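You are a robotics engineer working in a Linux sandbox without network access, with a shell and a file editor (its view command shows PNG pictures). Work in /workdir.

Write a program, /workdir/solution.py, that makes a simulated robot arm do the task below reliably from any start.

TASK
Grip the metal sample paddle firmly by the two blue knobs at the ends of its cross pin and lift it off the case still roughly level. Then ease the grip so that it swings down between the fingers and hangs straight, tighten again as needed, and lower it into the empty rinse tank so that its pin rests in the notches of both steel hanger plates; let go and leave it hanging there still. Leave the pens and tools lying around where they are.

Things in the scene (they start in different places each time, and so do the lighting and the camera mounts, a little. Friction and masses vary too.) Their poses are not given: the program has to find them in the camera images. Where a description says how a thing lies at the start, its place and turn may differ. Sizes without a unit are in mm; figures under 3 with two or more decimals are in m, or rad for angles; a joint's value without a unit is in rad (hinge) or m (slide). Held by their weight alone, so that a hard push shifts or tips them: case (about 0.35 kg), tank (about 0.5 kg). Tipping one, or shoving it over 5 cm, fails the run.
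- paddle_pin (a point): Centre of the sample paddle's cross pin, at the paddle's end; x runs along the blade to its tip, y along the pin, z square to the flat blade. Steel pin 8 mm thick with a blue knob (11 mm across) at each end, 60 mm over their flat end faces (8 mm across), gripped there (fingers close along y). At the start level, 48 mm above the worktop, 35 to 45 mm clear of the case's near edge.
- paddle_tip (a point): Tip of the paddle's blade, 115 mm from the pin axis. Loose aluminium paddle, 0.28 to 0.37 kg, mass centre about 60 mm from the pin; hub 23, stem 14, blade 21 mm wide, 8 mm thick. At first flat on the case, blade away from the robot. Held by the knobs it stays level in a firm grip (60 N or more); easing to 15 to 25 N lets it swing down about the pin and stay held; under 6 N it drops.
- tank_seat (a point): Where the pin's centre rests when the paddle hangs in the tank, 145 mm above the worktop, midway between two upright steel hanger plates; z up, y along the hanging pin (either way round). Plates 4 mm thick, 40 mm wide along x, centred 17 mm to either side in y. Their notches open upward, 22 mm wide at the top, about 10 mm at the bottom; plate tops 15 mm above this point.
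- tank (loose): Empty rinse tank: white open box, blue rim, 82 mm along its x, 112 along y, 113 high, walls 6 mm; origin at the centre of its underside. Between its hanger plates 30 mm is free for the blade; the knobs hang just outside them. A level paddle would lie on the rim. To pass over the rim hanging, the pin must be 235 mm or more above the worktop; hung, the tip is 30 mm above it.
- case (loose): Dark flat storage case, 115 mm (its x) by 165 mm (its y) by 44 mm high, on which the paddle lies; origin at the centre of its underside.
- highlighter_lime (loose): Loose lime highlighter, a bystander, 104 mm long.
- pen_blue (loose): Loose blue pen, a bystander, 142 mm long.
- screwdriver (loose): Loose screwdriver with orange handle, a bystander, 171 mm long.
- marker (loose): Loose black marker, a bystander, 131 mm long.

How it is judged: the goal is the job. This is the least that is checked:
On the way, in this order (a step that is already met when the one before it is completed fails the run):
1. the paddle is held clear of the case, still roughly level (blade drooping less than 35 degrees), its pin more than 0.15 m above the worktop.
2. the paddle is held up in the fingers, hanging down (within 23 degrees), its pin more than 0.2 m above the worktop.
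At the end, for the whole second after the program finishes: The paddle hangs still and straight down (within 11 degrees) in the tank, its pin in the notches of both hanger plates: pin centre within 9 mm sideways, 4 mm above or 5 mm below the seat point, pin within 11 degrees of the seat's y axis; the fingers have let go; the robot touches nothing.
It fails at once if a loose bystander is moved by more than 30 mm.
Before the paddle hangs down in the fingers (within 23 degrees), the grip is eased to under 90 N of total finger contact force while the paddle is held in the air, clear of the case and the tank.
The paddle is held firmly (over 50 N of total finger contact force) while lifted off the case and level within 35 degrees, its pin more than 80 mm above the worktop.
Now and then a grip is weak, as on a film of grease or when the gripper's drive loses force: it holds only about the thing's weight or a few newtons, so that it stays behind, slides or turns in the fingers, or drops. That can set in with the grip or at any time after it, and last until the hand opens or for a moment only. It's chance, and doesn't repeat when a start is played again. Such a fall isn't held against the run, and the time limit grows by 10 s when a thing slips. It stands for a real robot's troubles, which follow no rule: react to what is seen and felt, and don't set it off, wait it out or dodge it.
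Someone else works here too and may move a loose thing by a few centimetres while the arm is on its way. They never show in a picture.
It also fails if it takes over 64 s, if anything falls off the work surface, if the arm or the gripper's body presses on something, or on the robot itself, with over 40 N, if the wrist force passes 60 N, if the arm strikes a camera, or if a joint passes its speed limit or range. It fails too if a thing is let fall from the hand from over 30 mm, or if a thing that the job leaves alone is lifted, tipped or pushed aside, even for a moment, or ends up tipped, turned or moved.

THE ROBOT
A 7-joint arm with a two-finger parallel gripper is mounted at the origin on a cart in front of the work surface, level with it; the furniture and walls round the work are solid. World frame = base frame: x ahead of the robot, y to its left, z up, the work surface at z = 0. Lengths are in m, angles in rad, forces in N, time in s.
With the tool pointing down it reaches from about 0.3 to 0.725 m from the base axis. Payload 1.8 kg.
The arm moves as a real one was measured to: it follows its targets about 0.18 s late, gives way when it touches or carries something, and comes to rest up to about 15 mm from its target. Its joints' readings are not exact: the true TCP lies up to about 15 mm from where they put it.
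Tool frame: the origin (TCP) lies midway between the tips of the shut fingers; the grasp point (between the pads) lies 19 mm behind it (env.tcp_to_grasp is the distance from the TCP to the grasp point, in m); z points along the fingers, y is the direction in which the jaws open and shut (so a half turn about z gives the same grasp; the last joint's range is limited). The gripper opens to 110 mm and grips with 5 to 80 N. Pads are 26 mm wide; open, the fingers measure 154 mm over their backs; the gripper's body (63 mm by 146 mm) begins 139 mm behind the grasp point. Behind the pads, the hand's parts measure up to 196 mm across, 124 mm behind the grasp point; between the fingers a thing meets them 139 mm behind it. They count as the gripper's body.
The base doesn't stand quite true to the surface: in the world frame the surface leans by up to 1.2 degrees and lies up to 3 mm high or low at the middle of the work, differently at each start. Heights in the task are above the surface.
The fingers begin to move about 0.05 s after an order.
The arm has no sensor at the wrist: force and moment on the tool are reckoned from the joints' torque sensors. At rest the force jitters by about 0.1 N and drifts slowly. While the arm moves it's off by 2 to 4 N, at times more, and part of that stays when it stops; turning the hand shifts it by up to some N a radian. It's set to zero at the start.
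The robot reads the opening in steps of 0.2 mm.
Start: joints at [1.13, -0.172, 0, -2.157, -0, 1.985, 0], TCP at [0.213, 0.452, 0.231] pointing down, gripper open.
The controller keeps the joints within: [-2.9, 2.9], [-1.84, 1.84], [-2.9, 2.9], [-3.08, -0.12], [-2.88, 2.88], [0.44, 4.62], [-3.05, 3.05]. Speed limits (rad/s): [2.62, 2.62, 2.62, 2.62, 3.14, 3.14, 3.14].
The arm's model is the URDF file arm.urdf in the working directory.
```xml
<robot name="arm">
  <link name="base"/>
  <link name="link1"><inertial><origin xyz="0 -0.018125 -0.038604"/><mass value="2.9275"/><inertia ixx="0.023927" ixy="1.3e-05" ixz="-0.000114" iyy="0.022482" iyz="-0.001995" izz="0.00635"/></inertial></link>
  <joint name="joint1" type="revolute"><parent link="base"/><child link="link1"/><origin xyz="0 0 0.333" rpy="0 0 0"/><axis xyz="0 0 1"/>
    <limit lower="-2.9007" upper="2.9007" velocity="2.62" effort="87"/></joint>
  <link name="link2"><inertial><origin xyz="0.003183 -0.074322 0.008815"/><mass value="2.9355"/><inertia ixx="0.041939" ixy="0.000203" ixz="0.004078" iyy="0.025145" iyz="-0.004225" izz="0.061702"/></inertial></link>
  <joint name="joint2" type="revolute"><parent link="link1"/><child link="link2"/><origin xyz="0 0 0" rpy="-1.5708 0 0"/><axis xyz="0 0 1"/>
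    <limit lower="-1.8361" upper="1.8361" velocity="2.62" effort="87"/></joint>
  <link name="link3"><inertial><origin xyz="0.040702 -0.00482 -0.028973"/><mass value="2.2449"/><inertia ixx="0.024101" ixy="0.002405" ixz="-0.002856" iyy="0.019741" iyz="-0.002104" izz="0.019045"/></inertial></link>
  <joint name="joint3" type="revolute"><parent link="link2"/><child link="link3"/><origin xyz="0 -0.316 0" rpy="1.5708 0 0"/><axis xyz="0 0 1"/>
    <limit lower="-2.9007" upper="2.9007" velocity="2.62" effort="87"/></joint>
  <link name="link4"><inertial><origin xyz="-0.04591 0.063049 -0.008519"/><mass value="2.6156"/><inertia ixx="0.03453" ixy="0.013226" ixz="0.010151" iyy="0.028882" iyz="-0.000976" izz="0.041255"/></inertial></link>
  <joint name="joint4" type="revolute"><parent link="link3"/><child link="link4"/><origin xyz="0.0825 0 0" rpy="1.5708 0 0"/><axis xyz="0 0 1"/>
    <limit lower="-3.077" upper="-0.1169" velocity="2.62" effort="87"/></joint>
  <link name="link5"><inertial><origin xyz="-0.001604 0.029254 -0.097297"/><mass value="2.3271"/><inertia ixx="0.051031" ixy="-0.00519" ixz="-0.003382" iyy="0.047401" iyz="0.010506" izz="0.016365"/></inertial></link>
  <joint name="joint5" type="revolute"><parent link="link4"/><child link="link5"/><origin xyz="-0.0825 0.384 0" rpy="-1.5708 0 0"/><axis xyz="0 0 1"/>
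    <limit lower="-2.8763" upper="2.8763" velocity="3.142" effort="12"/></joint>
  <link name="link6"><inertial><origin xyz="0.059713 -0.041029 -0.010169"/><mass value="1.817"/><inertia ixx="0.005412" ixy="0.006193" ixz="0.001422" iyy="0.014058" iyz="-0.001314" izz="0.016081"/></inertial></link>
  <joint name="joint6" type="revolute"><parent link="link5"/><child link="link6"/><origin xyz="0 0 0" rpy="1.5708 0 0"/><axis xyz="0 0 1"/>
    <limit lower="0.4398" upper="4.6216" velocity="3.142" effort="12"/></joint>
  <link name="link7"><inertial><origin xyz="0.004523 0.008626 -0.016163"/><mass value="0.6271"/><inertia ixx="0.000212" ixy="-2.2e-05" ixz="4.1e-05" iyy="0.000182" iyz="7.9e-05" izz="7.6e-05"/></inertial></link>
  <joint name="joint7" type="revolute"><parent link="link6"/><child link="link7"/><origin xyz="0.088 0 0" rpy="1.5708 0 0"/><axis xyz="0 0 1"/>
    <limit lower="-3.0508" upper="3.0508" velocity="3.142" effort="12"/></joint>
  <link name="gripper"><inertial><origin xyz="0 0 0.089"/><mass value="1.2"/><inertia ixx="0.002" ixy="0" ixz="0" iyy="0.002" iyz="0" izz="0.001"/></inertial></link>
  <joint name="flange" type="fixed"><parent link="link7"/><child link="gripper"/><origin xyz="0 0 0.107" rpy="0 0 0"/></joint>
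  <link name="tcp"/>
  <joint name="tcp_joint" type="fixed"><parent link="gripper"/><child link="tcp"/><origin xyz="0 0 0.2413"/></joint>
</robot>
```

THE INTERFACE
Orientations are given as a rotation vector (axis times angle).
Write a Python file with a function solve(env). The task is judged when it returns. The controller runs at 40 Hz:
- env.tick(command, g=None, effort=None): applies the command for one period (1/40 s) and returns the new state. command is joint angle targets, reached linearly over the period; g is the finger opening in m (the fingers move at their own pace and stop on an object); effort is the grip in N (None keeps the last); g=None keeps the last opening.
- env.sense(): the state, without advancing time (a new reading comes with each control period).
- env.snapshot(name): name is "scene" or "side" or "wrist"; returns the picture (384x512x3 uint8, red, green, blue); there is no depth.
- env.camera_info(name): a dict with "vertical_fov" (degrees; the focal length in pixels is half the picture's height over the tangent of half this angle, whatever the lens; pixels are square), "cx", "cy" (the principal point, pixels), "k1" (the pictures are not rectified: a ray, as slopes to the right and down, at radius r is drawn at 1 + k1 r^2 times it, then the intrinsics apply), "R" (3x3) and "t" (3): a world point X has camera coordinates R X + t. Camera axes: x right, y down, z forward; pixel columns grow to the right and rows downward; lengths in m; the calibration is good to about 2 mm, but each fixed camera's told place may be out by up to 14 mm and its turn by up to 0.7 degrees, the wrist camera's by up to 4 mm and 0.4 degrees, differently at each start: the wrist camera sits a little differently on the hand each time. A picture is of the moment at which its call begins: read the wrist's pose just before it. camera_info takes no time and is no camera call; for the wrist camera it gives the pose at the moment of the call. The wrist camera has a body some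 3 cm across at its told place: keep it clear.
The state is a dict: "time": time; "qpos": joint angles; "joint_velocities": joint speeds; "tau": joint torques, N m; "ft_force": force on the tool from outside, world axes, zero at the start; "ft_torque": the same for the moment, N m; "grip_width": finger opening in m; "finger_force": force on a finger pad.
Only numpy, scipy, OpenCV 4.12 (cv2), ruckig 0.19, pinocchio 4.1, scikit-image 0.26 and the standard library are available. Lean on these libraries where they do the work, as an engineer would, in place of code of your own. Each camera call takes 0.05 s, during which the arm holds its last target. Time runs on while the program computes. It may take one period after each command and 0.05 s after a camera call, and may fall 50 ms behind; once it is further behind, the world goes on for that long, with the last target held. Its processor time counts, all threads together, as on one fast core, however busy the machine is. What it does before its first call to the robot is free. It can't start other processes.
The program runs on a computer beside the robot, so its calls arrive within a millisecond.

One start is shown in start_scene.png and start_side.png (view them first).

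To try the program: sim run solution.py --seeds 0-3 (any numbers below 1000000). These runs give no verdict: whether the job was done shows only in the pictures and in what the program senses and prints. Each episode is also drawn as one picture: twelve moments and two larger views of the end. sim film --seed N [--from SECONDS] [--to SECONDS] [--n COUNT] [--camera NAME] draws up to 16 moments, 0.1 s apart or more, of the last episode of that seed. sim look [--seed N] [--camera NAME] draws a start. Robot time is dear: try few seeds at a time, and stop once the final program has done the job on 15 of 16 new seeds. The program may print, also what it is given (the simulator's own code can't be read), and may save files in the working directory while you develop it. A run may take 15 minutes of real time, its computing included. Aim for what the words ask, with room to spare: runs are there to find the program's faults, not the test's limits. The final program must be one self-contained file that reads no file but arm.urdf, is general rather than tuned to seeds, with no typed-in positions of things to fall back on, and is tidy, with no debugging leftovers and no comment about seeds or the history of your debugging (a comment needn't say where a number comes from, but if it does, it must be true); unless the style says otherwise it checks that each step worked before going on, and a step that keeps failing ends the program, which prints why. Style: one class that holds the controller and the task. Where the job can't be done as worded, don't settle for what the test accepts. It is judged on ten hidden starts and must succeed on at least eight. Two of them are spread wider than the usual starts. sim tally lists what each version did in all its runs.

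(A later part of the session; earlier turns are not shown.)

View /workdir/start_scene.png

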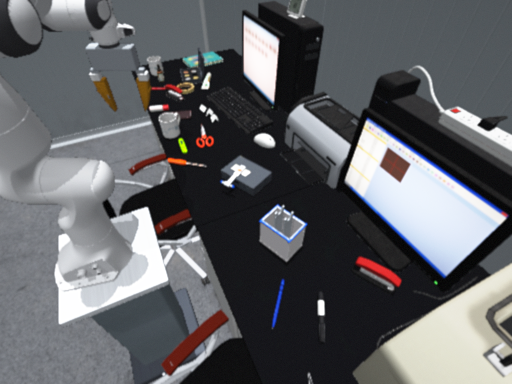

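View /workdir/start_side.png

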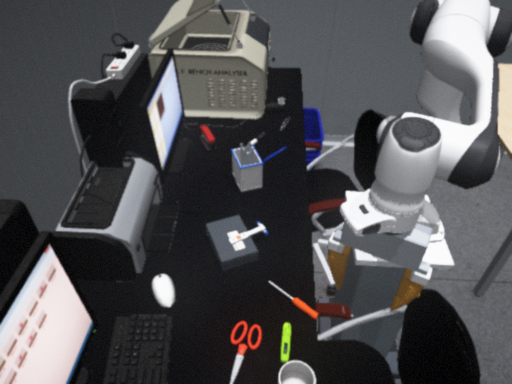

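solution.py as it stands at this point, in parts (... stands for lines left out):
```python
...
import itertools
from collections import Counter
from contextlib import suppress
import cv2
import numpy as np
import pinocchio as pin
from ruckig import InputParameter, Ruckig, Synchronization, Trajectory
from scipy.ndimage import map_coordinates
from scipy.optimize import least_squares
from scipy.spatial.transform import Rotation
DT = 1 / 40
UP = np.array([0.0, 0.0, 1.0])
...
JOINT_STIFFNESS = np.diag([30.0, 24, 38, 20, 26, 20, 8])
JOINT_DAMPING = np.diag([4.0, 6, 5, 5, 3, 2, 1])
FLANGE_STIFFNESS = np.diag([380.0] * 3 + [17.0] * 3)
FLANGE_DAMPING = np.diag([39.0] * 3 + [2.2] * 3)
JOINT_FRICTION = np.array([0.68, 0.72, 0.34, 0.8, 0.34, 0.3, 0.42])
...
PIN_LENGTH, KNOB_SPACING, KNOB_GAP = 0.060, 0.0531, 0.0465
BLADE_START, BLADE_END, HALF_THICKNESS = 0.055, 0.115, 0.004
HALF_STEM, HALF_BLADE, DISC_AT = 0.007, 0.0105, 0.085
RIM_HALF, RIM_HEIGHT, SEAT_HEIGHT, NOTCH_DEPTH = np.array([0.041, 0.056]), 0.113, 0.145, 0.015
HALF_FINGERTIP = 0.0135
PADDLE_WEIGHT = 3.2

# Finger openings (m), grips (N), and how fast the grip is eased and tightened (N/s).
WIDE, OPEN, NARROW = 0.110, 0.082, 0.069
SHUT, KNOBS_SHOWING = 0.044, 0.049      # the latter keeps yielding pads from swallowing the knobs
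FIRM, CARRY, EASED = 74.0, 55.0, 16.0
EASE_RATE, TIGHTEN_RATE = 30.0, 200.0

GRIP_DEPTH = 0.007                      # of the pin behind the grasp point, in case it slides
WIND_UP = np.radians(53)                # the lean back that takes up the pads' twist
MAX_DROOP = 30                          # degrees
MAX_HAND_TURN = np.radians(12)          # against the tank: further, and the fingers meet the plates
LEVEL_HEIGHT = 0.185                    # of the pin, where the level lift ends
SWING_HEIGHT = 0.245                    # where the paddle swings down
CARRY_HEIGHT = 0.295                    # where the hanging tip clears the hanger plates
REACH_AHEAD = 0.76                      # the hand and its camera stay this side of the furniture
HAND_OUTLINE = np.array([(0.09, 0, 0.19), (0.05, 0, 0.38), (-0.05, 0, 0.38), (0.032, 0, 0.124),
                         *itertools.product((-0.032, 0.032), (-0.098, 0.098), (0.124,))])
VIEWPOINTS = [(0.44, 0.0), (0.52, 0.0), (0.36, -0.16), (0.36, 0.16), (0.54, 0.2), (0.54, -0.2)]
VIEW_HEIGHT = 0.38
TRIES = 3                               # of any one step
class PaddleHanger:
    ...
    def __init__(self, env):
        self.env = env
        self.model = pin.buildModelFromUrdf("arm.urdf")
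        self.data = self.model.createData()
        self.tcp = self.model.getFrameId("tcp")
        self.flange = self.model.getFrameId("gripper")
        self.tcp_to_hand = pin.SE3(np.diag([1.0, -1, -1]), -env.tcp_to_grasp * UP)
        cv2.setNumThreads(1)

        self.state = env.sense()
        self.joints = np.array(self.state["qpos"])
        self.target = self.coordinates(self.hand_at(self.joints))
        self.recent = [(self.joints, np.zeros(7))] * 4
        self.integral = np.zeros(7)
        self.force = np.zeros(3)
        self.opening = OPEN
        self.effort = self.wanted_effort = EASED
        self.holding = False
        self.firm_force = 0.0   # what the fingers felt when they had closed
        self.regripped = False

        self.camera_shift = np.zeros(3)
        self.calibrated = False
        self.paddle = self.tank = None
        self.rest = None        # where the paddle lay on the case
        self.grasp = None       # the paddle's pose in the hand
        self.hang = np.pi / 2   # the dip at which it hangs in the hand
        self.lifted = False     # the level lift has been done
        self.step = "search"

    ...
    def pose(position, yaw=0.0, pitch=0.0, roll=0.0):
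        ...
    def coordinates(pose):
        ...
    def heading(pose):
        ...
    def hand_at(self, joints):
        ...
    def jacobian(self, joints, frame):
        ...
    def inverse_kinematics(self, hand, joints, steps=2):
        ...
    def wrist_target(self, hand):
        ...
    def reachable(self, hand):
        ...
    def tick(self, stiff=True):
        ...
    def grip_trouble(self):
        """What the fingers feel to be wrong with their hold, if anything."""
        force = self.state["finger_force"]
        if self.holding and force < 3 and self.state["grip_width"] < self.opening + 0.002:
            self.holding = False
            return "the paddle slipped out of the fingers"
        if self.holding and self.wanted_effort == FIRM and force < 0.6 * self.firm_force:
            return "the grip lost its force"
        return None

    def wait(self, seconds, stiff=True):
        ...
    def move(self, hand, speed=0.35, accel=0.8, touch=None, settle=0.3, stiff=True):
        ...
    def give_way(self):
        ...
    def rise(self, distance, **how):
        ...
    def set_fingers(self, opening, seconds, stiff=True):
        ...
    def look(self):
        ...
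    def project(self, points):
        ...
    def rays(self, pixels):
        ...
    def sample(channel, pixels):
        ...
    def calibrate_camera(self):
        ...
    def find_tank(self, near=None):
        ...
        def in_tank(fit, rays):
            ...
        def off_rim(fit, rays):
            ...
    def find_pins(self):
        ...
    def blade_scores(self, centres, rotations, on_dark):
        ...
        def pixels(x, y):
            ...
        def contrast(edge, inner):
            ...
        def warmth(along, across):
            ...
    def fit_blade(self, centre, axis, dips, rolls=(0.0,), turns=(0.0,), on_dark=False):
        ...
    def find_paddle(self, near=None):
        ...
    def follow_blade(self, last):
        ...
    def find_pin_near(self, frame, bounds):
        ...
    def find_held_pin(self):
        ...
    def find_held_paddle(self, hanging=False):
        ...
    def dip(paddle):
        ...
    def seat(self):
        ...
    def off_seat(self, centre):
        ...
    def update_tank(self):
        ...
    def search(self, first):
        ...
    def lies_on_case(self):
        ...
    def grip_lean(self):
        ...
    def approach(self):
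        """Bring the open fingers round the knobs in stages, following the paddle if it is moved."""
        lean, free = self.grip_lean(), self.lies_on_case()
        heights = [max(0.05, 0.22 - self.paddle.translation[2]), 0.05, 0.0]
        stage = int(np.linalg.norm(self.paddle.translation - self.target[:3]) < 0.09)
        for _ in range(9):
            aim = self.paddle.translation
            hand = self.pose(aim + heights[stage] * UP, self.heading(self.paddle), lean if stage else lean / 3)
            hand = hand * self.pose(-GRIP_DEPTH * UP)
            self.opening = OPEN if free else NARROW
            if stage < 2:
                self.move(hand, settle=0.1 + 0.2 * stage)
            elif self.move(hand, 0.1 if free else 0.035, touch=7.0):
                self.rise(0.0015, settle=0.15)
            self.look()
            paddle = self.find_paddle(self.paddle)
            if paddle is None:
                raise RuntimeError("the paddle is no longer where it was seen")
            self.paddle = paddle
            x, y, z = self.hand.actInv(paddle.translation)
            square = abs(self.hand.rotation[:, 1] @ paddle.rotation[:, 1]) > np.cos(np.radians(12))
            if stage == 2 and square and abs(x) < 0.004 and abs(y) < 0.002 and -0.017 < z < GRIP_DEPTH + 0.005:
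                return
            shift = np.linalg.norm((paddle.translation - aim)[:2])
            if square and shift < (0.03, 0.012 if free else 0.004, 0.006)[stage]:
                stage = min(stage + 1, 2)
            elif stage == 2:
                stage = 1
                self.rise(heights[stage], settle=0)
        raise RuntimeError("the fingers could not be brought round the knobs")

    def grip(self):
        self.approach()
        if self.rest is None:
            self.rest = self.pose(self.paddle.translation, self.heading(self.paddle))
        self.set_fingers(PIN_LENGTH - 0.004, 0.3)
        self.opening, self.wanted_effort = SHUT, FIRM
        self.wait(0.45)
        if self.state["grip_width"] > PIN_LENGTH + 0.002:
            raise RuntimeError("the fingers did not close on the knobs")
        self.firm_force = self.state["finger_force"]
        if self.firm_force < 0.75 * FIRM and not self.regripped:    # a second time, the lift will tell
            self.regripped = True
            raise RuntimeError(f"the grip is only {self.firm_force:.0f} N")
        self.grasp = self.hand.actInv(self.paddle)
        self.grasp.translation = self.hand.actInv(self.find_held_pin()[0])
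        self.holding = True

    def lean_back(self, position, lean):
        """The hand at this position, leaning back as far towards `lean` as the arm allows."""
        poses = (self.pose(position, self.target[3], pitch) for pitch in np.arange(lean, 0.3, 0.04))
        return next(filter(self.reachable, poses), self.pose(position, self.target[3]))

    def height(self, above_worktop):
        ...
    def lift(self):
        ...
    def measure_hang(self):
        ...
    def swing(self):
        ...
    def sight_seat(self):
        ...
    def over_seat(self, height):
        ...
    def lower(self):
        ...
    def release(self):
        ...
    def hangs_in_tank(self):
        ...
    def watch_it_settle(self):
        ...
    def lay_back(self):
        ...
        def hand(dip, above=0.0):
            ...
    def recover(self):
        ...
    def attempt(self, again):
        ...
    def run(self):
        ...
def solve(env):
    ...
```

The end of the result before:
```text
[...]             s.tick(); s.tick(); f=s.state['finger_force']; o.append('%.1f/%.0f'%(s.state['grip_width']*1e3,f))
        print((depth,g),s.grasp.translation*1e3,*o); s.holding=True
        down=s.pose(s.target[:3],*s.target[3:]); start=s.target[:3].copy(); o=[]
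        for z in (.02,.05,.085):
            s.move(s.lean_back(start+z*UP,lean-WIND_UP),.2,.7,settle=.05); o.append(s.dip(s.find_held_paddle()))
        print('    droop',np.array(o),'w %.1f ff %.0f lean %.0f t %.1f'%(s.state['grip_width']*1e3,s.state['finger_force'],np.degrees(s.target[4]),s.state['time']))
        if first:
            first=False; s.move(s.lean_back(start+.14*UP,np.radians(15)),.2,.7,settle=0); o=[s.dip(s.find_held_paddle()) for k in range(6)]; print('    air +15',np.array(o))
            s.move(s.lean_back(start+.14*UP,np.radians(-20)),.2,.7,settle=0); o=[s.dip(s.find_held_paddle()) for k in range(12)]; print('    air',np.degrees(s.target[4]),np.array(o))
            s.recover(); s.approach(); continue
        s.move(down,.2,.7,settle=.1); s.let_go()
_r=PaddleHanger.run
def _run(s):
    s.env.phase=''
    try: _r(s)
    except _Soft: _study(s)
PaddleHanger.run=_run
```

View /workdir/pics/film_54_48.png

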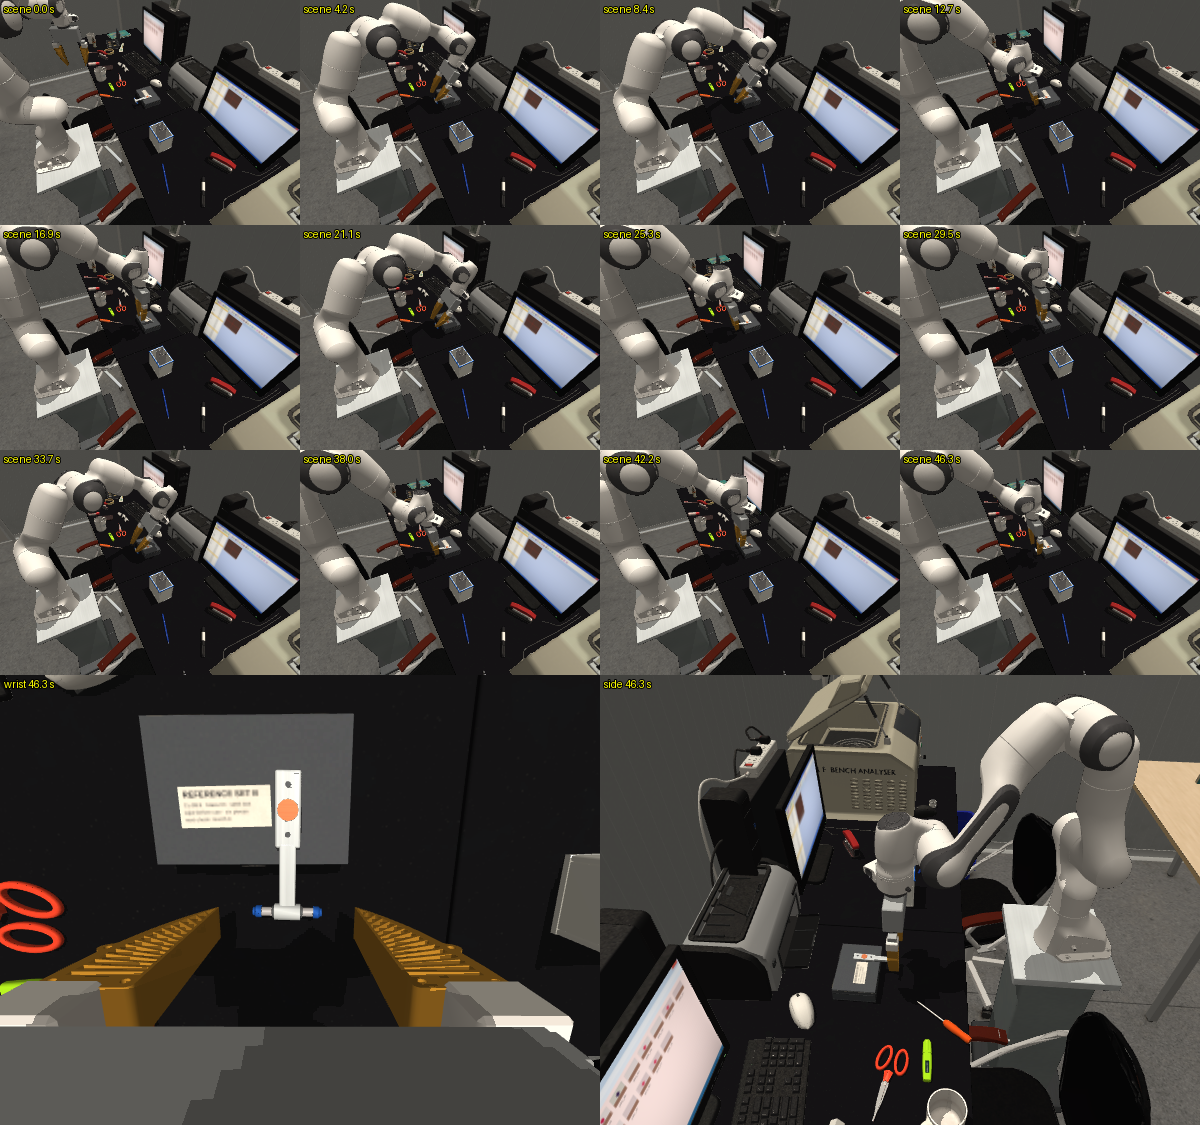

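```bash
cd /workdir && python3 - <<'E'
import pickle,numpy as np,glob
log,shots=pickle.load(open('data/r_21301_839.pkl','rb'))
print(*['%.2f:%.0f/%.0f'%(l['time'],l['grip_width']*1e3,l['g']*1e3) for l in log if 6.8<l['time']<8.6])
print(len(glob.glob('data/r_*.pkl')))
# every recorded episode: onset of softness and what the hold did round it
import os
for f in sorted(glob.glob('data/r_*.pkl'),key=os.path.getmtime):
    try: log,shots=pickle.load(open(f,'rb'))
    except Exception as e: continue
    w=np.array([l['grip_width'] for l in log])*1e3; F=np.array([l['finger_force'] for l in log])
    soft=(w<56)&(w>30)&(F>3)&(F<0.55*9.3*(58.4-w))
    k=np.flatnonzero(soft&np.roll(soft,-1)&np.roll(soft,-2)&np.roll(soft,-3))
    if len(k):
        i=k[0]; stiff=(w<55)&(F>0.85*9.3*(58.4-w)); later=np.flatnonzero(stiff[i+4:])
        c=np.flatnonzero(F>5)[0]
        print(f,'first contact %.2f onset %.2f'%(log[c]['time'],log[i]['time']),'stiff later',len(later),'maxw after %.0f'%w[i:].max(),*['%.1f/%.0f'%(w[j],F[j]) for j in range(i-3,min(i+8,len(w)))])
E
```

```text
6.83:50/69 6.85:53/69 6.88:59/69 6.90:63/69 6.92:65/69 6.95:67/69 6.97:68/69 7.00:68/69 7.03:69/69 7.05:69/69 7.08:69/69 7.10:69/69 7.12:69/69 7.15:69/69 7.17:69/69 7.20:69/69 7.22:69/69 7.25:69/69 7.28:69/69 7.30:69/69 7.33:69/69 7.35:69/69 7.38:69/69 7.40:69/69 7.42:69/69 7.45:69/69 7.47:69/69 7.50:69/69 7.53:69/69 7.55:69/69 7.58:69/69 7.60:69/69 7.62:69/69 7.65:69/69 7.67:69/69 7.70:69/69 7.72:69/69 7.75:69/69 7.78:69/69 7.80:69/110 7.83:69/110 7.85:72/110 7.88:78/110 7.90:86/110 7.92:95/110 7.95:101/110 7.97:105/110 8.00:107/110 8.03:108/110 8.05:109/110 8.07:109/110 8.15:110/82 8.18:110/82 8.20:107/82 8.22:101/82 8.25:94/82 8.28:89/82 8.30:86/82 8.32:84/82 8.35:83/82 8.38:83/82 8.40:82/82 8.43:82/82 8.45:82/82 8.47:82/82 8.50:82/82 8.53:82/82 8.55:82/82 8.57:82/82
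46
data/r_2194203.pkl first contact 6.20 onset 6.38 stiff later 0 maxw after 82 52.3/62 51.7/68 50.6/86 46.7/42 44.7/43 45.3/32 46.4/29 47.1/28 47.3/28 47.5/27 47.5/27
data/r_20194_517.pkl first contact 6.30 onset 22.88 stiff later 0 maxw after 50 52.5/55 52.5/55 52.5/55 49.7/24 46.4/30 45.8/31 45.8/31 45.8/31 45.8/31 45.8/31 45.8/31
data/r_20277_517.pkl first contact 6.58 onset 6.75 stiff later 0 maxw after 110 53.0/51 52.5/56 52.1/61 49.3/25 47.7/28 46.9/31 46.4/32 46.2/33 46.0/33 46.0/33 45.8/33
data/r_20444_517.pkl first contact 6.47 onset 16.45 stiff later 0 maxw after 110 52.5/55 52.5/55 52.5/55 51.2/17 50.6/18 50.1/18 49.7/19 49.7/19 49.5/19 49.5/19 49.5/19
data/r_20736_9005.pkl first contact 6.72 onset 6.90 stiff later 0 maxw after 111 53.0/51 52.5/56 52.1/61 49.1/27 47.3/32 46.2/35 45.6/36 45.3/37 45.1/37 45.1/37 44.9/37
data/r_20925_6650.pkl first contact 6.42 onset 12.50 stiff later 0 maxw after 110 56.5/16 56.5/16 56.5/16 53.6/12 51.9/14 50.8/15 50.1/16 49.9/16 49.7/16 49.7/16 49.7/16
data/r_20925_2819.pkl first contact 6.38 onset 12.35 stiff later 0 maxw after 110 56.5/16 56.5/16 56.5/16 53.6/13 51.9/16 51.0/16 50.6/16 50.6/16 50.4/16 50.4/16 50.4/16
data/r_20965_8312.pkl first contact 6.33 onset 19.65 stiff later 0 maxw after 51 52.5/55 52.5/55 52.5/55 51.2/14 50.4/12 49.9/11 49.7/11 49.5/11 49.3/11 49.3/11 49.3/11
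data/r_21301_839.pkl first contact 6.40 onset 6.58 stiff later 0 maxw after 110 53.0/51 52.5/56 52.1/61 49.1/27 47.3/32 46.2/35 45.6/36 45.3/37 45.1/37 45.1/37 44.9/37
```

```bash
cd /workdir && python3 - <<'E'
import pickle,numpy as np
for f in ('data/r_20925_6650.pkl','data/r_20925_2819.pkl'):
    log,shots=pickle.load(open(f,'rb'))
    print(f, log[-1]['time'])
    for i in range(len(log)-1):
        if log[i]['time']>13 and log[i]['grip_width']>=.058 and log[i+1]['grip_width']<.058:
            print('%.2f'%log[i]['time'],*['%.1f/%.0f(%.0f)'%(l['grip_width']*1e3,l['finger_force'],l['g']*1e3) for l in log[i:i+44:2]])
            j=i+1
            while j<len(log)-1 and log[j]['g']<.058: j+=1
            print('   hold',*['%.1f/%.0f/%.1f'%(l['grip_width']*1e3,l['finger_force'],l['ft_force'][2]) for l in log[i+44:j:10]])
            print('   open %.2f'%log[j]['time'],*['%.1f/%.0f'%(l['grip_width']*1e3,l['finger_force']) for l in log[j-8:j+10]])
E
```

```text
data/r_20925_6650.pkl 62.525
22.85 60.6/0(54) 56.5/6(53) 54.3/10(52) 53.0/13(51) 51.9/15(50) 50.8/17(49) 49.7/19(48) 48.8/23(47) 47.7/26(46) 46.9/30(45) 45.8/34(44) 44.9/38(42) 44.0/42(42) 43.6/43(42) 43.6/43(42) 43.6/43(42) 43.6/43(42) 43.6/43(42) 43.6/43(42) 43.6/43(42) 43.6/43(42) 43.6/43(42)
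   hold 43.6/43/-1.6 43.6/43/-3.5 43.6/43/-3.2 43.6/43/-1.9 43.6/43/-0.4 43.6/43/-2.3 43.6/43/-2.0 43.6/43/-3.3 43.6/43/-0.8 43.6/43/-1.9 43.6/43/-3.3 43.6/43/-1.1 43.6/43/-1.0 43.6/43/-3.9 43.6/43/-3.8 43.6/43/-1.7 43.6/43/-3.6 43.6/43/-3.0 43.6/43/-4.1 43.6/43/-3.2 43.6/43/-3.1 43.6/43/-2.1 43.6/43/-3.7 43.6/43/-4.0 43.6/43/-2.6 43.6/43/-4.0 43.6/43/-5.4 43.6/43/-2.9 43.6/43/-2.4 43.6/43/-0.9 43.6/43/-5.4 43.6/43/-2.8 43.6/43/5.1 44.5/38/4.9 46.4/31/-1.0 47.7/25/4.0 47.7/25/-1.6 47.7/25/1.5 47.7/25/-2.2 47.7/25/-1.2
   open 34.90 47.7/25 47.7/25 47.7/25 47.7/25 47.7/25 47.7/25 47.7/25 47.7/25 49.7/16 50.4/16 53.4/5 59.3/0 63.2/0 65.6/0 66.9/0 67.8/0 68.2/0 68.7/0
40.20 60.6/0(54) 56.5/6(53) 54.3/10(52) 52.8/13(50) 51.4/16(49) 50.4/18(48) 49.3/21(47) 48.2/25(46) 47.1/29(45) 46.0/34(43) 44.9/39(42) 43.8/44(41) 42.7/48(41) 42.3/49(41) 42.3/49(41) 42.1/49(41) 42.1/49(41) 42.1/49(41) 42.1/49(41) 42.1/49(41) 42.1/49(41) 42.1/49(41)
   hold 42.1/49/-1.6 42.1/49/-1.9 42.1/49/-2.6 42.1/49/-2.0 42.1/49/-3.0 42.1/49/-4.2 42.1/49/-3.6 42.1/49/-3.7 42.1/49/-1.5 42.1/49/-0.8 42.1/48/-0.8 42.1/48/0.5 42.1/48/0.6 42.1/48/1.6 42.1/48/-0.6 42.1/48/0.1 42.1/48/0.1 42.1/48/-0.1 42.1/48/-0.3 42.1/48/0.3 47.3/24/0.3
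   open 46.60 45.1/32 46.2/28 47.3/24 48.4/20 49.5/17 50.8/15 51.9/12 53.0/10 54.3/8 55.4/6 56.7/4 57.8/2 59.1/1 60.2/0 60.8/0 62.8/0 65.6/0 68.9/0
47.98 60.6/0(54) 56.5/6(53) 54.3/10(52) 52.8/13(51) 51.7/15(49) 50.4/18(48) 49.3/21(47) 48.4/24(46) 47.3/28(45) 46.2/33(44) 45.1/37(43) 44.3/42(42) 43.2/46(42) 42.7/47(42) 42.7/47(42) 42.5/47(42) 42.5/47(42) 42.5/47(42) 42.5/47(42) 42.5/47(42) 42.5/47(42) 42.5/47(42)
   hold 42.5/47/-1.4 42.5/47/-1.8 42.5/47/-2.4 42.5/47/-2.5 42.5/47/-2.4 42.5/47/-4.2 42.5/47/-3.2 42.5/47/-4.9 42.5/47/-1.5 42.5/47/-2.8 42.5/47/-3.1 42.5/47/-3.6 42.5/47/-2.7 42.5/47/-0.6 42.5/47/0.2 42.5/47/-1.0 42.5/47/-0.9 42.5/47/-0.2 42.5/47/-1.8 42.5/47/-2.2 47.5/23/-2.2
   open 54.38 45.3/31 46.4/27 47.5/23 48.6/20 49.7/16 51.0/14 52.1/12 53.2/10 54.5/8 55.6/6 56.7/4 58.0/2 59.1/1 60.4/0 61.0/0 63.0/0 65.8/0 69.1/0
55.85 60.6/0(54) 56.5/6(53) 54.3/10(52) 52.8/13(51) 51.7/15(49) 50.4/18(48) 49.3/21(47) 48.4/24(46) 47.3/28(45) 46.2/33(44) 45.1/37(43) 44.3/42(42) 42.9/42(42) 42.5/43(42) 42.3/31(42) 42.3/31(42) 42.1/31(42) 42.1/31(42) 42.1/31(42) 42.1/31(42) 42.1/31(42) 42.1/31(42)
   hold 42.1/31/-2.7 42.1/31/-2.7 42.1/31/-2.8 42.1/31/-3.8 42.1/31/-3.2 42.1/31/-4.0 42.1/31/-3.6 42.1/31/-1.8 42.1/31/-3.9 42.1/31/-4.1 42.1/31/-1.6 42.1/31/-2.6 42.1/31/-0.1 42.1/31/-1.5 42.1/31/-0.5 42.1/31/-0.5 42.1/31/0.4 42.1/31/-1.4 42.1/31/-0.5 42.1/31/-0.1 51.7/12/-1.6
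   open 62.15 44.7/22 45.8/20 46.9/18 48.0/16 49.3/15 50.4/13 51.7/12 52.8/12 54.1/12 55.2/12 56.5/12 57.8/12 58.9/12 60.2/12 60.8/12 62.8/12 65.6/12 68.9/12
data/r_20925_2819.pkl 62.55
23.12 60.6/0(54) 56.5/6(53) 54.3/10(52) 53.0/13(51) 51.9/15(50) 50.8/17(49) 49.7/19(48) 48.8/23(47) 47.7/26(46) 46.9/30(45) 45.8/34(44) 44.9/38(42) 44.0/42(42) 43.6/43(42) 43.6/43(42) 43.6/43(42) 43.6/43(42) 43.6/43(42) 43.6/43(42) 43.6/43(42) 43.6/43(42) 43.6/43(42)
   hold 43.6/43/-2.2 43.6/43/-2.2 43.6/43/-1.8 43.6/43/-2.3 43.6/43/-0.4 43.6/43/-3.0 43.6/43/-2.8 43.6/43/-3.7 43.6/43/-0.5 43.6/43/-2.6 43.6/43/-3.5 43.6/43/-2.9 43.6/43/-2.7 43.6/43/-4.1 43.6/43/-3.2 43.6/43/-3.0 43.6/43/-3.9 43.6/43/-3.5 43.6/43/-2.7 43.6/43/-2.7 43.6/43/-2.6 43.6/43/-2.4 43.6/43/-3.5 43.6/43/-2.9 43.6/43/-4.3 43.6/43/-2.0 43.6/43/-3.2 43.6/43/-2.7 43.6/43/-2.9 43.6/43/-2.3 43.6/43/-4.4 43.6/43/-2.9 43.6/43/0.6 44.5/38/1.8 46.2/31/-3.4 47.7/25/1.4 47.7/25/-0.4 47.7/25/-1.1 47.7/25/-0.2
   open 34.85 47.7/25 47.7/25 47.7/25 47.7/25 47.7/25 47.7/25 47.7/25 47.7/25 49.7/16 50.4/16 53.6/5 59.3/0 63.2/0 65.6/0 66.9/0 67.8/0 68.2/0 68.7/0
40.15 60.6/0(54) 56.5/6(53) 54.3/10(52) 52.8/13(50) 51.4/16(49) 50.4/18(48) 49.3/21(47) 48.2/25(46) 47.1/29(45) 46.0/34(43) 44.9/39(42) 43.8/44(41) 42.7/48(41) 42.3/49(41) 42.3/49(41) 42.1/49(41) 42.1/49(41) 42.1/49(41) 42.1/49(41) 42.1/49(41) 42.1/49(41) 42.1/49(41)
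   hold 42.1/49/-2.7 42.1/49/-2.3 42.1/49/-2.6 42.1/49/-3.0 42.1/49/-3.8 42.1/49/-2.7 42.1/49/-3.0 42.1/49/-4.0 42.1/49/-1.5 42.1/49/-2.3 42.1/49/-3.0 42.1/49/-2.3 42.1/49/-2.5 42.1/49/0.0 42.1/49/-0.7 42.1/49/-0.3 42.1/49/0.1 42.1/49/-1.6 42.1/49/-2.0 42.1/49/-0.8 47.3/24/-1.2
   open 46.55 45.1/33 46.2/28 47.3/24 48.4/20 49.5/17 50.8/15 51.9/13 53.0/10 54.3/8 55.4/6 56.7/4 57.8/2 59.1/1 60.2/0 60.8/0 62.8/0 65.6/0 68.9/0
47.95 60.6/0(54) 56.5/6(53) 54.3/10(52) 52.8/13(51) 51.7/16(49) 50.4/18(48) 49.3/21(47) 48.4/24(46) 47.3/28(45) 46.2/33(44) 45.1/37(43) 44.3/42(42) 43.2/47(42) 42.7/47(42) 42.7/47(42) 42.5/47(42) 42.5/47(42) 42.5/47(42) 42.5/47(42) 42.5/47(42) 42.5/47(42) 42.5/47(42)
   hold 42.5/47/-2.2 42.5/47/-2.8 42.5/47/-2.3 42.5/47/-1.5 42.5/47/-2.0 42.5/47/-2.0 42.5/47/-2.9 42.5/47/-4.1 42.5/47/-0.6 42.5/47/-2.9 42.5/47/-3.3 42.5/47/-3.1 42.5/47/-1.9 42.5/47/-1.3 42.5/47/-2.0 42.5/47/-2.0 42.5/47/-0.8 42.5/47/-0.5 42.5/47/-2.5 42.5/47/-1.1 47.5/23/-1.8
   open 54.35 45.3/31 46.4/27 47.5/23 48.6/20 49.7/17 51.0/14 52.1/12 53.2/10 54.5/8 55.6/6 56.7/4 58.0/2 59.1/1 60.4/0 61.0/0 63.0/0 65.8/0 69.1/0
55.77 60.6/0(54) 56.5/6(53) 54.3/10(52) 52.8/13(51) 51.7/16(49) 50.4/18(48) 49.3/21(47) 48.4/24(46) 47.3/28(45) 46.2/33(44) 45.1/38(43) 44.3/42(42) 42.9/42(42) 42.5/43(42) 42.3/31(42) 42.3/31(42) 42.1/31(42) 42.1/31(42) 42.1/31(42) 42.1/31(42) 42.1/31(42) 42.1/31(42)
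   hold 42.1/31/-1.9 42.1/31/-2.0 42.1/31/-1.7 42.1/31/-0.5 42.1/31/-3.1 42.1/31/-1.2 42.1/31/-1.9 42.1/31/-2.2 42.1/31/-2.3 42.1/31/-2.8 42.1/31/-1.9 42.1/31/-2.3 42.1/31/-2.7 42.1/31/-0.9 42.1/31/-1.1 42.1/31/-2.4 42.1/31/-0.5 42.1/31/0.1 42.1/31/-1.7 42.1/31/-1.0 46.9/18/-1.6
   open 62.17 44.7/21 45.8/20 46.9/18 48.2/16 49.3/14 50.4/13 51.7/12 52.8/12 54.1/12 55.2/12 56.5/12 57.8/12 58.9/12 60.2/12 60.8/12 62.8/12 65.6/12 68.9/12
```

```bash
cd /workdir && cp solution.py dev/before_squeeze.py && python3 - <<'E'
exec(open('dev/ed.py').read())
rep("""SHUT, KNOBS_SHOWING = 0.044, 0.049      # the latter keeps yielding pads from swallowing the knobs
""","""SHUT, SQUEEZED = 0.044, 0.034           # the latter only for pads that yield
KNOBS_SHOWING = 0.049                   # keeps such pads from swallowing the knobs
""")
rep("""        self.regripped = False

""","""        self.yielding = False   # the pads have given way under the knobs

""")
rep("""force < 0.6 * self.firm_force:
""","""force < 0.6 * self.firm_force:
            self.yielding = True
""")
rep("""        lean, free = self.grip_lean(), self.lies_on_case()
""","""        lean, free = self.grip_lean(), self.lies_on_case()
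        depth = 0.0 if self.yielding else GRIP_DEPTH    # sunken knobs snag near the pads' edges
""")
rep("hand * self.pose(-GRIP_DEPTH * UP)","hand * self.pose(-depth * UP)")
rep("z < GRIP_DEPTH + 0.005","z < depth + 0.005")
cut("        self.firm_force = self.state[\"finger_force\"]\n","        self.holding = True\n",'''        if self.state["finger_force"] < 0.75 * FIRM and not self.yielding:
            self.yielding = True
            raise RuntimeError(f"the grip is only {self.state['finger_force']:.0f} N")
        self.grasp = self.hand.actInv(self.paddle)
        self.grasp.translation = self.hand.actInv(self.find_held_pin()[0])
        if self.yielding and not self.lifted:
            self.squeeze()
        self.firm_force = self.state["finger_force"]
''')
rep('''    def lean_back(self''','''    def squeeze(self):
        """Follow yielding pads with the fingers until the grip is firm, or its force stops growing."""
        peak = 0.0
        while self.opening > SQUEEZED and peak - 2 < self.state["finger_force"] < FIRM - 2:
            peak = max(peak, self.state["finger_force"])
            self.opening -= 0.0003
            self.tick()

    def lean_back(self''')
save()
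E
cat > dev/soft.py <<'E'

# ---- development: if the pads yield after the lift, lay the paddle back and try the level lift in that state ----
_t=PaddleHanger.tick
def _tick(s,stiff=True):
    _t(s,stiff); st=s.state
    if not s.yielding and s.env.phase in('swing','lower') and s.holding and st['finger_force']>5 and st['grip_width']<.0507 and st['finger_force']<30 and s.target[2]>(.16 if s.env.phase=='lower' else 0):
        s.n=getattr(s,'n',0)+1
        if s.n>8: s.yielding=True; s.lifted=False; s.opening=KNOBS_SHOWING; s.step='study'; raise RuntimeError('SOFT')
PaddleHanger.tick=_tick
_sq=PaddleHanger.squeeze
def _squeeze(s):
    n=len(s.env.log); _sq(s); s.wait(.2); print('   squeeze',*['%.1f/%.0f'%(l['grip_width']*1e3,l['finger_force']) for l in s.env.log[n:]])
PaddleHanger.squeeze=_squeeze
E
cat solution.py dev/trace.py dev/soft.py dev/rec.py > dev/run.py; sim run dev/run.py --seeds 50-53 | grep -v "calibrate\|grip_lean\|drawn\|sight_seat"
```

```text
seed 50: ran (25.65 s, 0.4 s of it while the program computed)
  peaks (forces smoothed over 0.04 s; joint_speed as a share of its limit): {'wrist_N': 4.57, 'joint_speed': 0.49}
  printed:
     2.0 search [463.7 248.8  58. ] y1.3 r0.0 d6.0 T [ 498.2 -218.1  111.8] y1.8 r0.0 d-0.0
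     6.2 approach [457.4 253.2  49.8] y-0.4 r0.0 d2.0 in hand [-0.7 -0.3  6.5] y0.2 r-0.3 d-34.0
     7.0 grip [-1.2  0.2  5.9] y0.2 r-0.3 d-34.0
     8.9 find_held_paddle droop -0.0 score 2.78 lean -10
     10.2 find_held_paddle droop -3.2 score 2.85 lean -17
    lifted, drooping by -3 degrees
     10.2 lift [-1.3  0.1  5.8] y-0.6 r1.7 d13.7 lean -17
     14.4 measure_hang [-1.3  0.2  5.4] y0.5 r0.2 d88.4 e55
    swung down to 88 degrees
     23.5 hangs_in_tank True [array([ 0.3, -0.5, -2.2])]
    done at 23.9 s: the paddle hangs still in the tank
    saved data/r_21503_7540.pkl
seed 51: ran (25.09 s, 0.39 s of it while the program computed)
  peaks (forces smoothed over 0.04 s; joint_speed as a share of its limit): {'wrist_N': 4.9, 'joint_speed': 0.49}
  printed:
     2.0 search [ 553.9 -179.3   50.4] y-47.1 r-0.0 d-2.0 T [507.7 105.5 115.5] y10.4 r0.0 d-0.0
     6.2 approach [ 545.3 -176.9   48.7] y-46.3 r-0.0 d2.0 in hand [-1.   0.1  6.3] y-0.0 r0.0 d-33.9
     7.0 grip [-1.6  0.1  3.6] y-0.0 r0.0 d-33.9
     8.9 find_held_paddle droop 0.4 score 2.85 lean -10
     10.2 find_held_paddle droop 7.6 score 2.97 lean -17
    lifted, drooping by 8 degrees
     10.2 lift [-2.6  0.4  1.8] y1.7 r-4.7 d24.5 lean -17
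     14.4 measure_hang [-1.6 -0.1  4.5] y-0.7 r-0.2 d88.3 e55
    swung down to 88 degrees
     22.9 hangs_in_tank True [array([0.6, 0.2, 1.3])]
    done at 23.4 s: the paddle hangs still in the tank
    saved data/r_21503_1319.pkl
seed 52: ran (25.41 s, 0.38 s of it while the program computed)
  peaks (forces smoothed over 0.04 s; joint_speed as a share of its limit): {'wrist_N': 4.33, 'joint_speed': 0.49}
  printed:
     2.0 search [ 561.5 -132.7   49.2] y-29.6 r0.0 d-2.0 T [533.9 277.8 117.4] y-22.6 r0.0 d0.0
     5.9 approach [ 557.1 -131.3   48.2] y-29.5 r0.0 d2.0 in hand [-0.4  0.3  7.6] y0.4 r-0.2 d-24.9
     6.7 grip [-0.7  0.3  6.6] y0.4 r-0.2 d-24.9
     8.4 find_held_paddle droop 6.8 score 2.85 lean -10
     9.7 find_held_paddle droop 0.8 score 3.09 lean -21
    lifted, drooping by 1 degrees
     9.7 lift [-0.8  0.3  6.7] y-1.0 r1.5 d22.1 lean -21
     13.9 measure_hang [-0.8  0.3  6.7] y-0.1 r-0.7 d89.5 e55
    swung down to 89 degrees
     23.3 hangs_in_tank True [array([ 1.1, -0.1,  1.4])]
    done at 23.7 s: the paddle hangs still in the tank
    saved data/r_21503_4122.pkl
seed 53: ran (25.98 s, 0.51 s of it while the program computed)
  peaks (forces smoothed over 0.04 s; joint_speed as a share of its limit): {'wrist_N': 6.29, 'joint_speed': 0.49}
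  printed:
     2.0 search [ 518.1 -306.4   59.4] y21.9 r0.0 d10.0 T [521.2  71.1 116.7] y8.3 r0.0 d-0.0
     6.2 approach [ 512.5 -308.4   54.4] y26.6 r0.0 d6.0 in hand [0.  0.5 7.3] y-0.1 r0.1 d-18.0
     7.0 grip [-1.2  0.7  3.8] y-0.1 r0.1 d-18.0
     9.1 find_held_paddle droop 6.0 score 3.01 lean -29
     10.3 find_held_paddle droop 9.2 score 3.18 lean -29
    lifted, drooping by 9 degrees
     10.3 lift [-1.1  0.6  4.3] y-0.3 r-1.6 d38.2 lean -29
     14.5 measure_hang [-1.   0.6  4.3] y-0.4 r-1.7 d89.2 e55
    swung down to 89 degrees
     23.3 hangs_in_tank True [array([-0.8, -0.1, -0.1])]
    done at 24.2 s: the paddle hangs still in the tank
    saved data/r_21503_5343.pkl
4 run
```

```bash
cd /workdir && cat > dev/b.sh <<'E'
#!/bin/bash
# runs seeds one by one, stopping at the first with yielding pads; prints only what is unusual
cd /workdir; cat solution.py dev/trace.py dev/soft.py dev/rec.py > dev/run.py
for s in $(seq $1 $2); do
  sim run dev/run.py --seeds $s > dev/out_$s.txt
  if grep -q "failed\|Traceback" dev/out_$s.txt; then grep -v "calibrate\|grip_lean" dev/out_$s.txt; grep -q "squeeze" dev/out_$s.txt && break
  else grep -v "^     *[0-9]*\.[0-9] \|drawn\|printed:\|saved\| run$" dev/out_$s.txt | sed 's/peaks ([^)]*)//' | tr -s ' \n' ' '; echo; fi
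done
E
chmod +x dev/b.sh; dev/b.sh 54 59
```

```text
seed 54: ran (25.93 s, 0.51 s of it while the program computed) : {'wrist_N': 4.5, 'joint_speed': 0.49} lifted, drooping by 2 degrees swung down to 88 degrees done at 24.1 s: the paddle hangs still in the tank 
seed 55: ran (25.69 s, 0.52 s of it while the program computed) : {'wrist_N': 5.32, 'joint_speed': 0.49}; upsets: ['tank was moved 21 mm at 7.3 s'] lifted, drooping by 2 degrees swung down to 90 degrees done at 23.9 s: the paddle hangs still in the tank 
seed 56: ran (26.01 s, 0.48 s of it while the program computed) : {'wrist_N': 4.47, 'joint_speed': 0.49} lifted, drooping by -7 degrees swung down to 89 degrees done at 24.2 s: the paddle hangs still in the tank 
seed 57: ran (24.09 s, 0.39 s of it while the program computed) : {'wrist_N': 5.17, 'joint_speed': 0.49} lifted, drooping by 11 degrees swung down to 88 degrees done at 22.4 s: the paddle hangs still in the tank 
seed 58: ran (26.36 s, 0.41 s of it while the program computed) : {'wrist_N': 4.72, 'joint_speed': 0.49}; upsets: ['tank was moved 17 mm at 17.1 s'] lifted, drooping by 3 degrees swung down to 90 degrees done at 24.6 s: the paddle hangs still in the tank 
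seed 59: ran (27.53 s, 0.51 s of it while the program computed) : {'wrist_N': 5.48, 'joint_speed': 0.49}; upsets: ['tank was moved 15 mm at 20.3 s'] lifted, drooping by 4 degrees swung down to 90 degrees done at 25.7 s: the paddle hangs still in the tank
```

```bash
cd /workdir && dev/b.sh 60 65
```

```text
seed 60: stopped at 64.00 s: out of time (64.0 s)
  peaks (forces smoothed over 0.04 s; joint_speed as a share of its limit): {'wrist_N': 6.14, 'joint_speed': 0.49}
  printed:
     2.0 search [ 425.5 -172.8   48.5] y-0.9 r0.0 d2.0 T [518.8 114.4 115.9] y22.3 r0.0 d-0.0
     6.0 approach [ 420.3 -170.6   48.1] y0.7 r0.0 d2.0 in hand [-0.6  0.5  7.4] y0.7 r-0.5 d-33.9
       w/ff 65.6/0 63.4/0 61.3/0 59.1/1 55.4/33 54.5/36 54.1/41 53.6/46 53.0/51 52.5/56 52.1/61 49.1/27 47.3/32 46.2/35 45.6/36 45.3/37 45.1/37 45.1/37 44.9/37 44.9/37
    grip failed at 6.8 s: the grip is only 37 N
     9.9 approach [ 419.7 -170.9   47.6] y0.5 r0.0 d2.0 in hand [-0.7 -0.1 -0.2] y-0.3 r0.1 d-33.9
       squeeze 44.9/38 44.9/38 44.7/39 44.7/40 44.5/41 44.0/42 43.8/44 43.6/45 43.4/46 43.2/47 42.7/48 42.5/50 42.3/51 42.1/52 41.6/53 41.4/54 41.2/56 41.0/57 40.5/58 40.1/40 39.9/41 39.5/42 39.2/34 39.0/35 38.8/35 38.8/35 38.8/35 38.8/35
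     11.5 grip [-0.8 -0.6 -0.2] y-0.3 r0.1 d-33.9
     13.3 find_held_paddle droop 5.6 score 2.76 lean -8
     14.6 find_held_paddle droop 61.2 score 2.74 lean -17
    lift failed at 14.6 s: a grip of 36 N does not keep the paddle level
     15.8 find_held_paddle droop 70.4 score 2.44 lean -0
     21.8 approach [ 415.9 -167.1  133.9] y-2.3 r0.0 d50.0 in hand [-3.1  0.5 -4.2] y-0.3 r-0.1 d49.8
       squeeze 44.5/28 44.5/28 44.3/29 44.3/29 44.0/30 43.8/30 43.4/31 43.2/32 42.9/32 42.7/33 42.3/34 42.1/34 41.9/35 41.6/36 41.2/36 41.0/37 40.8/37 40.5/38 40.1/39 39.9/40 39.7/41 39.5/42 39.0/43 38.8/44 38.4/36 38.2/37 37.7/43 37.5/44 37.5/44 37.3/44 37.3/44 37.3/44 37.3/44
     23.4 grip [-3.1  0.5 -4.5] y-0.3 r-0.1 d49.8
    lift failed at 24.9 s: the paddle has to lie level first
     25.4 find_held_paddle droop 77.6 score 2.95 lean -0
       w/ff 57.3/17 57.3/17 57.3/17 57.3/17 57.3/17 57.3/17 57.3/17 57.3/17 57.3/17 57.3/17 57.3/17 57.3/17 57.3/17 57.3/17 57.3/17 57.3/17 57.3/17 57.3/17 57.3/17 57.3/17
    grip failed at 32.6 s: the paddle is no longer where it was seen
    search failed at 44.0 s: the paddle is nowhere to be seen
    search failed at 55.3 s: the paddle is nowhere to be seen
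seed 60 drawn, picture: /workdir/pics/film_65_60.png
1 run
```

```bash
cd /workdir && ls -t data | head -3; python3 - <<'E'
import pickle,numpy as np,glob,os
f=sorted(glob.glob('data/r_*.pkl'),key=os.path.getmtime)[-1]
log,shots=pickle.load(open(f,'rb')); print(f,log[-1]['time'])
E
sim film --seed 60 --from 17 --to 25 --n 12 --camera wrist
```

```text
r_21693_9889.pkl
r_21664_3782.pkl
r_21640_8794.pkl
data/r_21693_9889.pkl 25.275
picture: /workdir/pics/part_10_60.png
```

View /workdir/pics/part_10_60.png

View /workdir/pics/film_65_60.png

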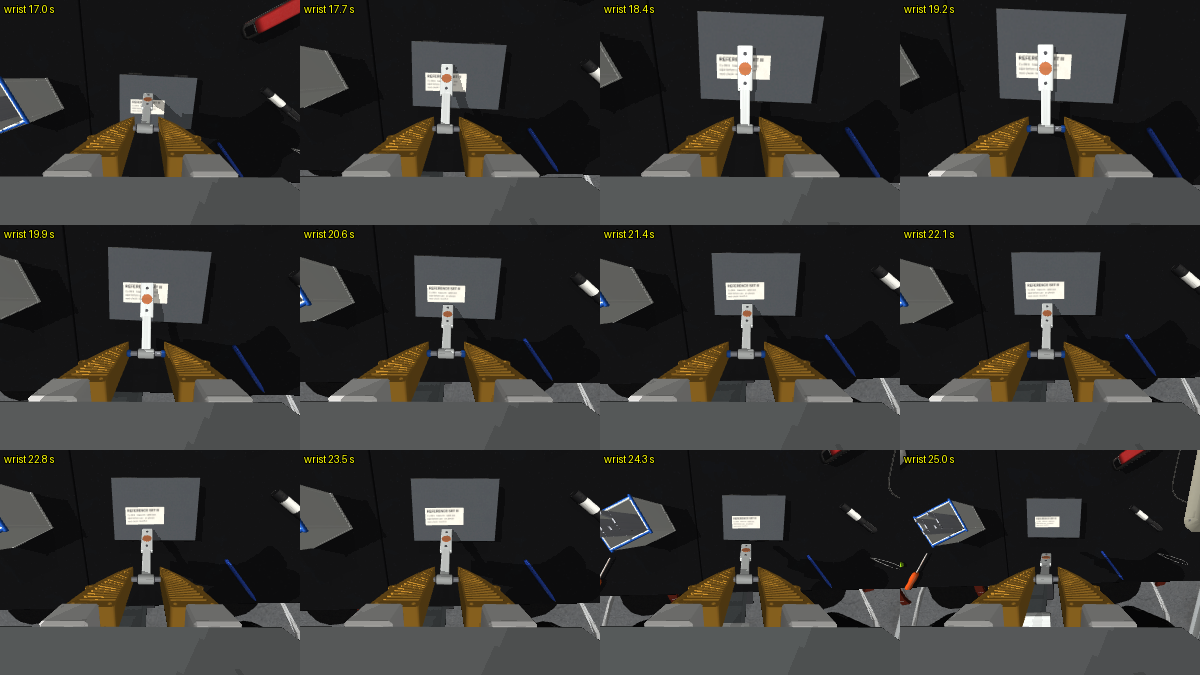

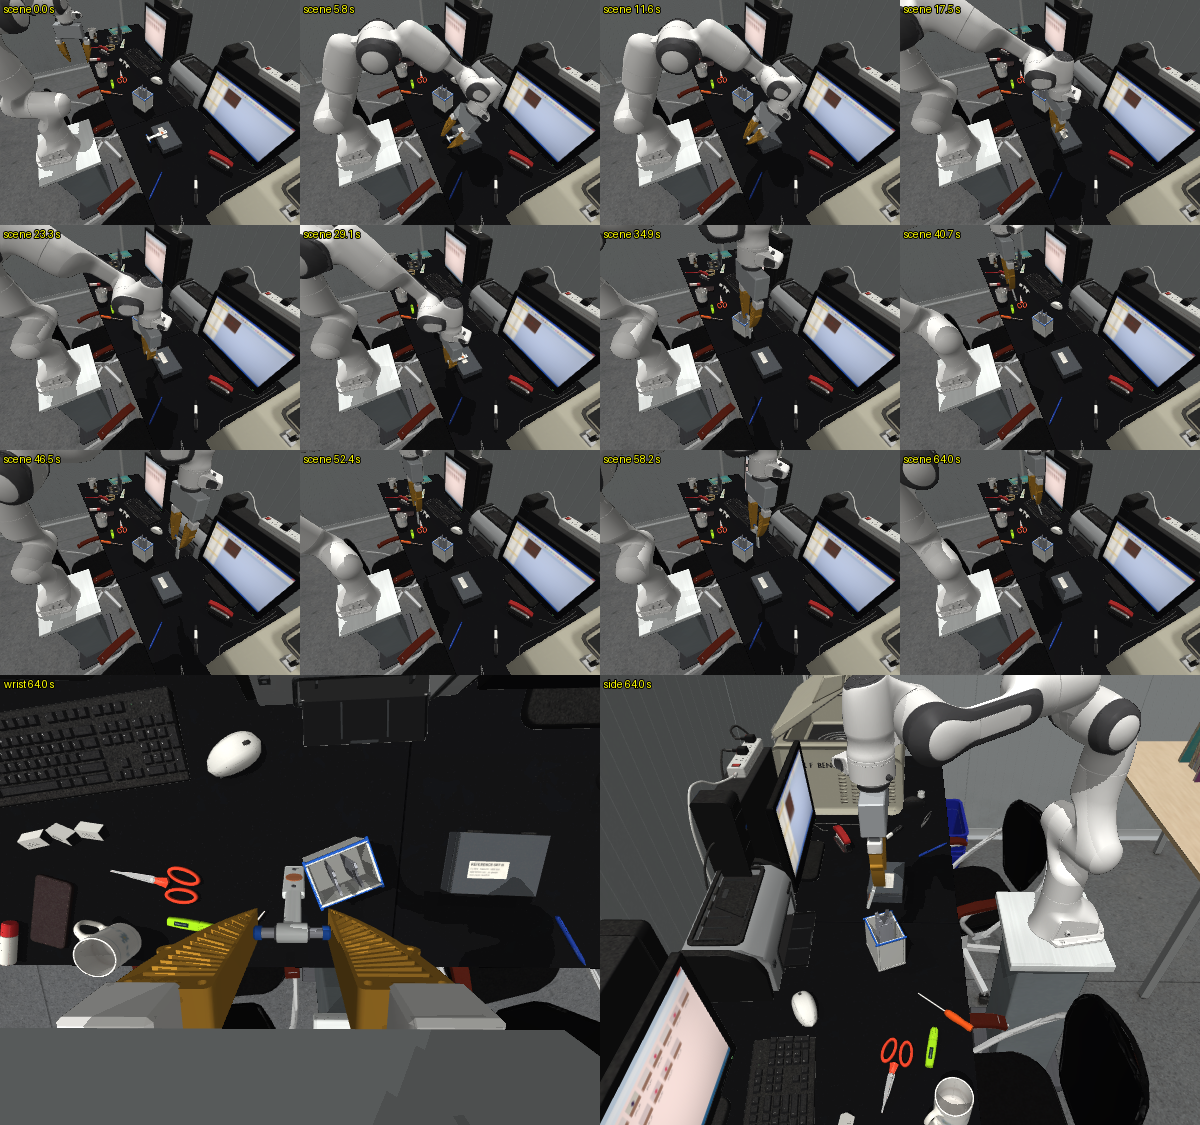

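```bash
cd /workdir && cat dev/held.py | head -40; cat dev/off.py | head -40; cat dev/mont.py
```

```text
import sys;sys.argv=['','solution.py']+sys.argv[1:]
exec(open('dev/off.py').read().split("if __name__")[0])
for fn in sys.argv[2:]:
    log,sh=load(fn);e=Fake();e.s=sh[0];h=PaddleHanger(e);h.look();h.calibrate_camera();h.grasp=h.pose([0,0,.007]);print(fn);last=-9
    for e.s in sh:
        st=e.s['st'];t=st['time']
        if t>30 or t-last<.5: continue
        if st['grip_width']<.06:
            last=t;hang=t>12;h.look();seen=h.find_pin_near(h.hand,[.02,.008,.03]);d,sc=h.find_held_paddle(hang);c,a=h.find_held_pin()
            far=np.array([x for x in np.arange(-16,105,2.) if abs(x-d)>20]);s2,T2=h.fit_blade(c,a,far,(-3,0,3))
            tk=h.update_tank() and t>16
            print('  %.1f w%.1f'%(t,st['grip_width']*1e3),'seen' if seen else 'HIDDEN',show(h.grasp),'dip %.1f sc %.2f other %.2f@%.0f'%(d,sc,s2,h.dip(T2)),h.off_seat(c)*1e3 if tk else '')
import sys;sys.path.insert(0,'dev')
from mont import load,mont
import pickle,time,numpy as np
exec(open(sys.argv[1]).read().split('# ---- development')[0])
np.set_printoptions(precision=1,suppress=True,linewidth=200)
class Fake:
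    tcp_to_grasp=.0189
    def sense(s): return s.s['st']
    def camera_info(s,n): return s.s['c']
    def snapshot(s,n): return s.s['im']
def show(T):
    if T is None: return 'None'
    y=T.rotation[:,1]; return '%s yaw %.1f roll %.1f dip %.1f'%(T.translation*1e3,np.degrees(np.arctan2(-y[0],y[1])),np.degrees(np.arcsin(y[2])),PaddleHanger.dip(T))
if __name__=='__main__':
  for fn in sys.argv[2:]:
    sh=[s for s in load(fn)[1] if s['name']=='wrist'];e=Fake();e.s=sh[0];h=PaddleHanger(e);tk=None
    for e.s in sh:
        h.look();o=e.s['tag']
        if e.s['st']['grip_width']>.07:
            ok=h.calibrate_camera();o+=' cal %s %s'%(ok,h.camera_shift*1e3);h.camera_shift[:]=0
            t=time.process_time();p=h.find_paddle();o+=' P '+show(p)+' (%.0fms)'%((time.process_time()-t)*1e3)
        else:
            t=time.process_time();p=h.find_held_paddle();o+=' H '+show(p)+' sc %.2f (%.0fms)'%(getattr(h,'score',0),(time.process_time()-t)*1e3)
        t=time.process_time();k=h.find_tank(tk);o+=' T '+show(k)[:34]+' (%.0fms)'%((time.process_time()-t)*1e3);tk=k if k is not None else tk;print(o)
import pickle,sys,cv2,numpy as np
def load(fn):
    log,sh=pickle.load(open(fn,'rb'))
    for s in sh:
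        if s['im'].ndim<3: s['im']=cv2.imdecode(s['im'],1)
    return log,sh
def mont(ims,cols,out='m.png'):
    while len(ims)%cols: ims.append(np.zeros_like(ims[0]))
    cv2.imwrite(out,np.vstack([np.hstack(ims[i:i+cols]) for i in range(0,len(ims),cols)]))
if __name__=='__main__':
    log,sh=load(sys.argv[1])
    ims=[]
    for s in sh:
        if s['name']==sys.argv[2]:
            i=s['im'][:,:,::-1].copy(); cv2.putText(i,s['tag'],(5,20),0,.6,(0,255,255),2); ims.append(i)
    a,b=(int(sys.argv[3]),int(sys.argv[4])) if len(sys.argv)>3 else (0,99)
    mont(ims[a:b],3)
```

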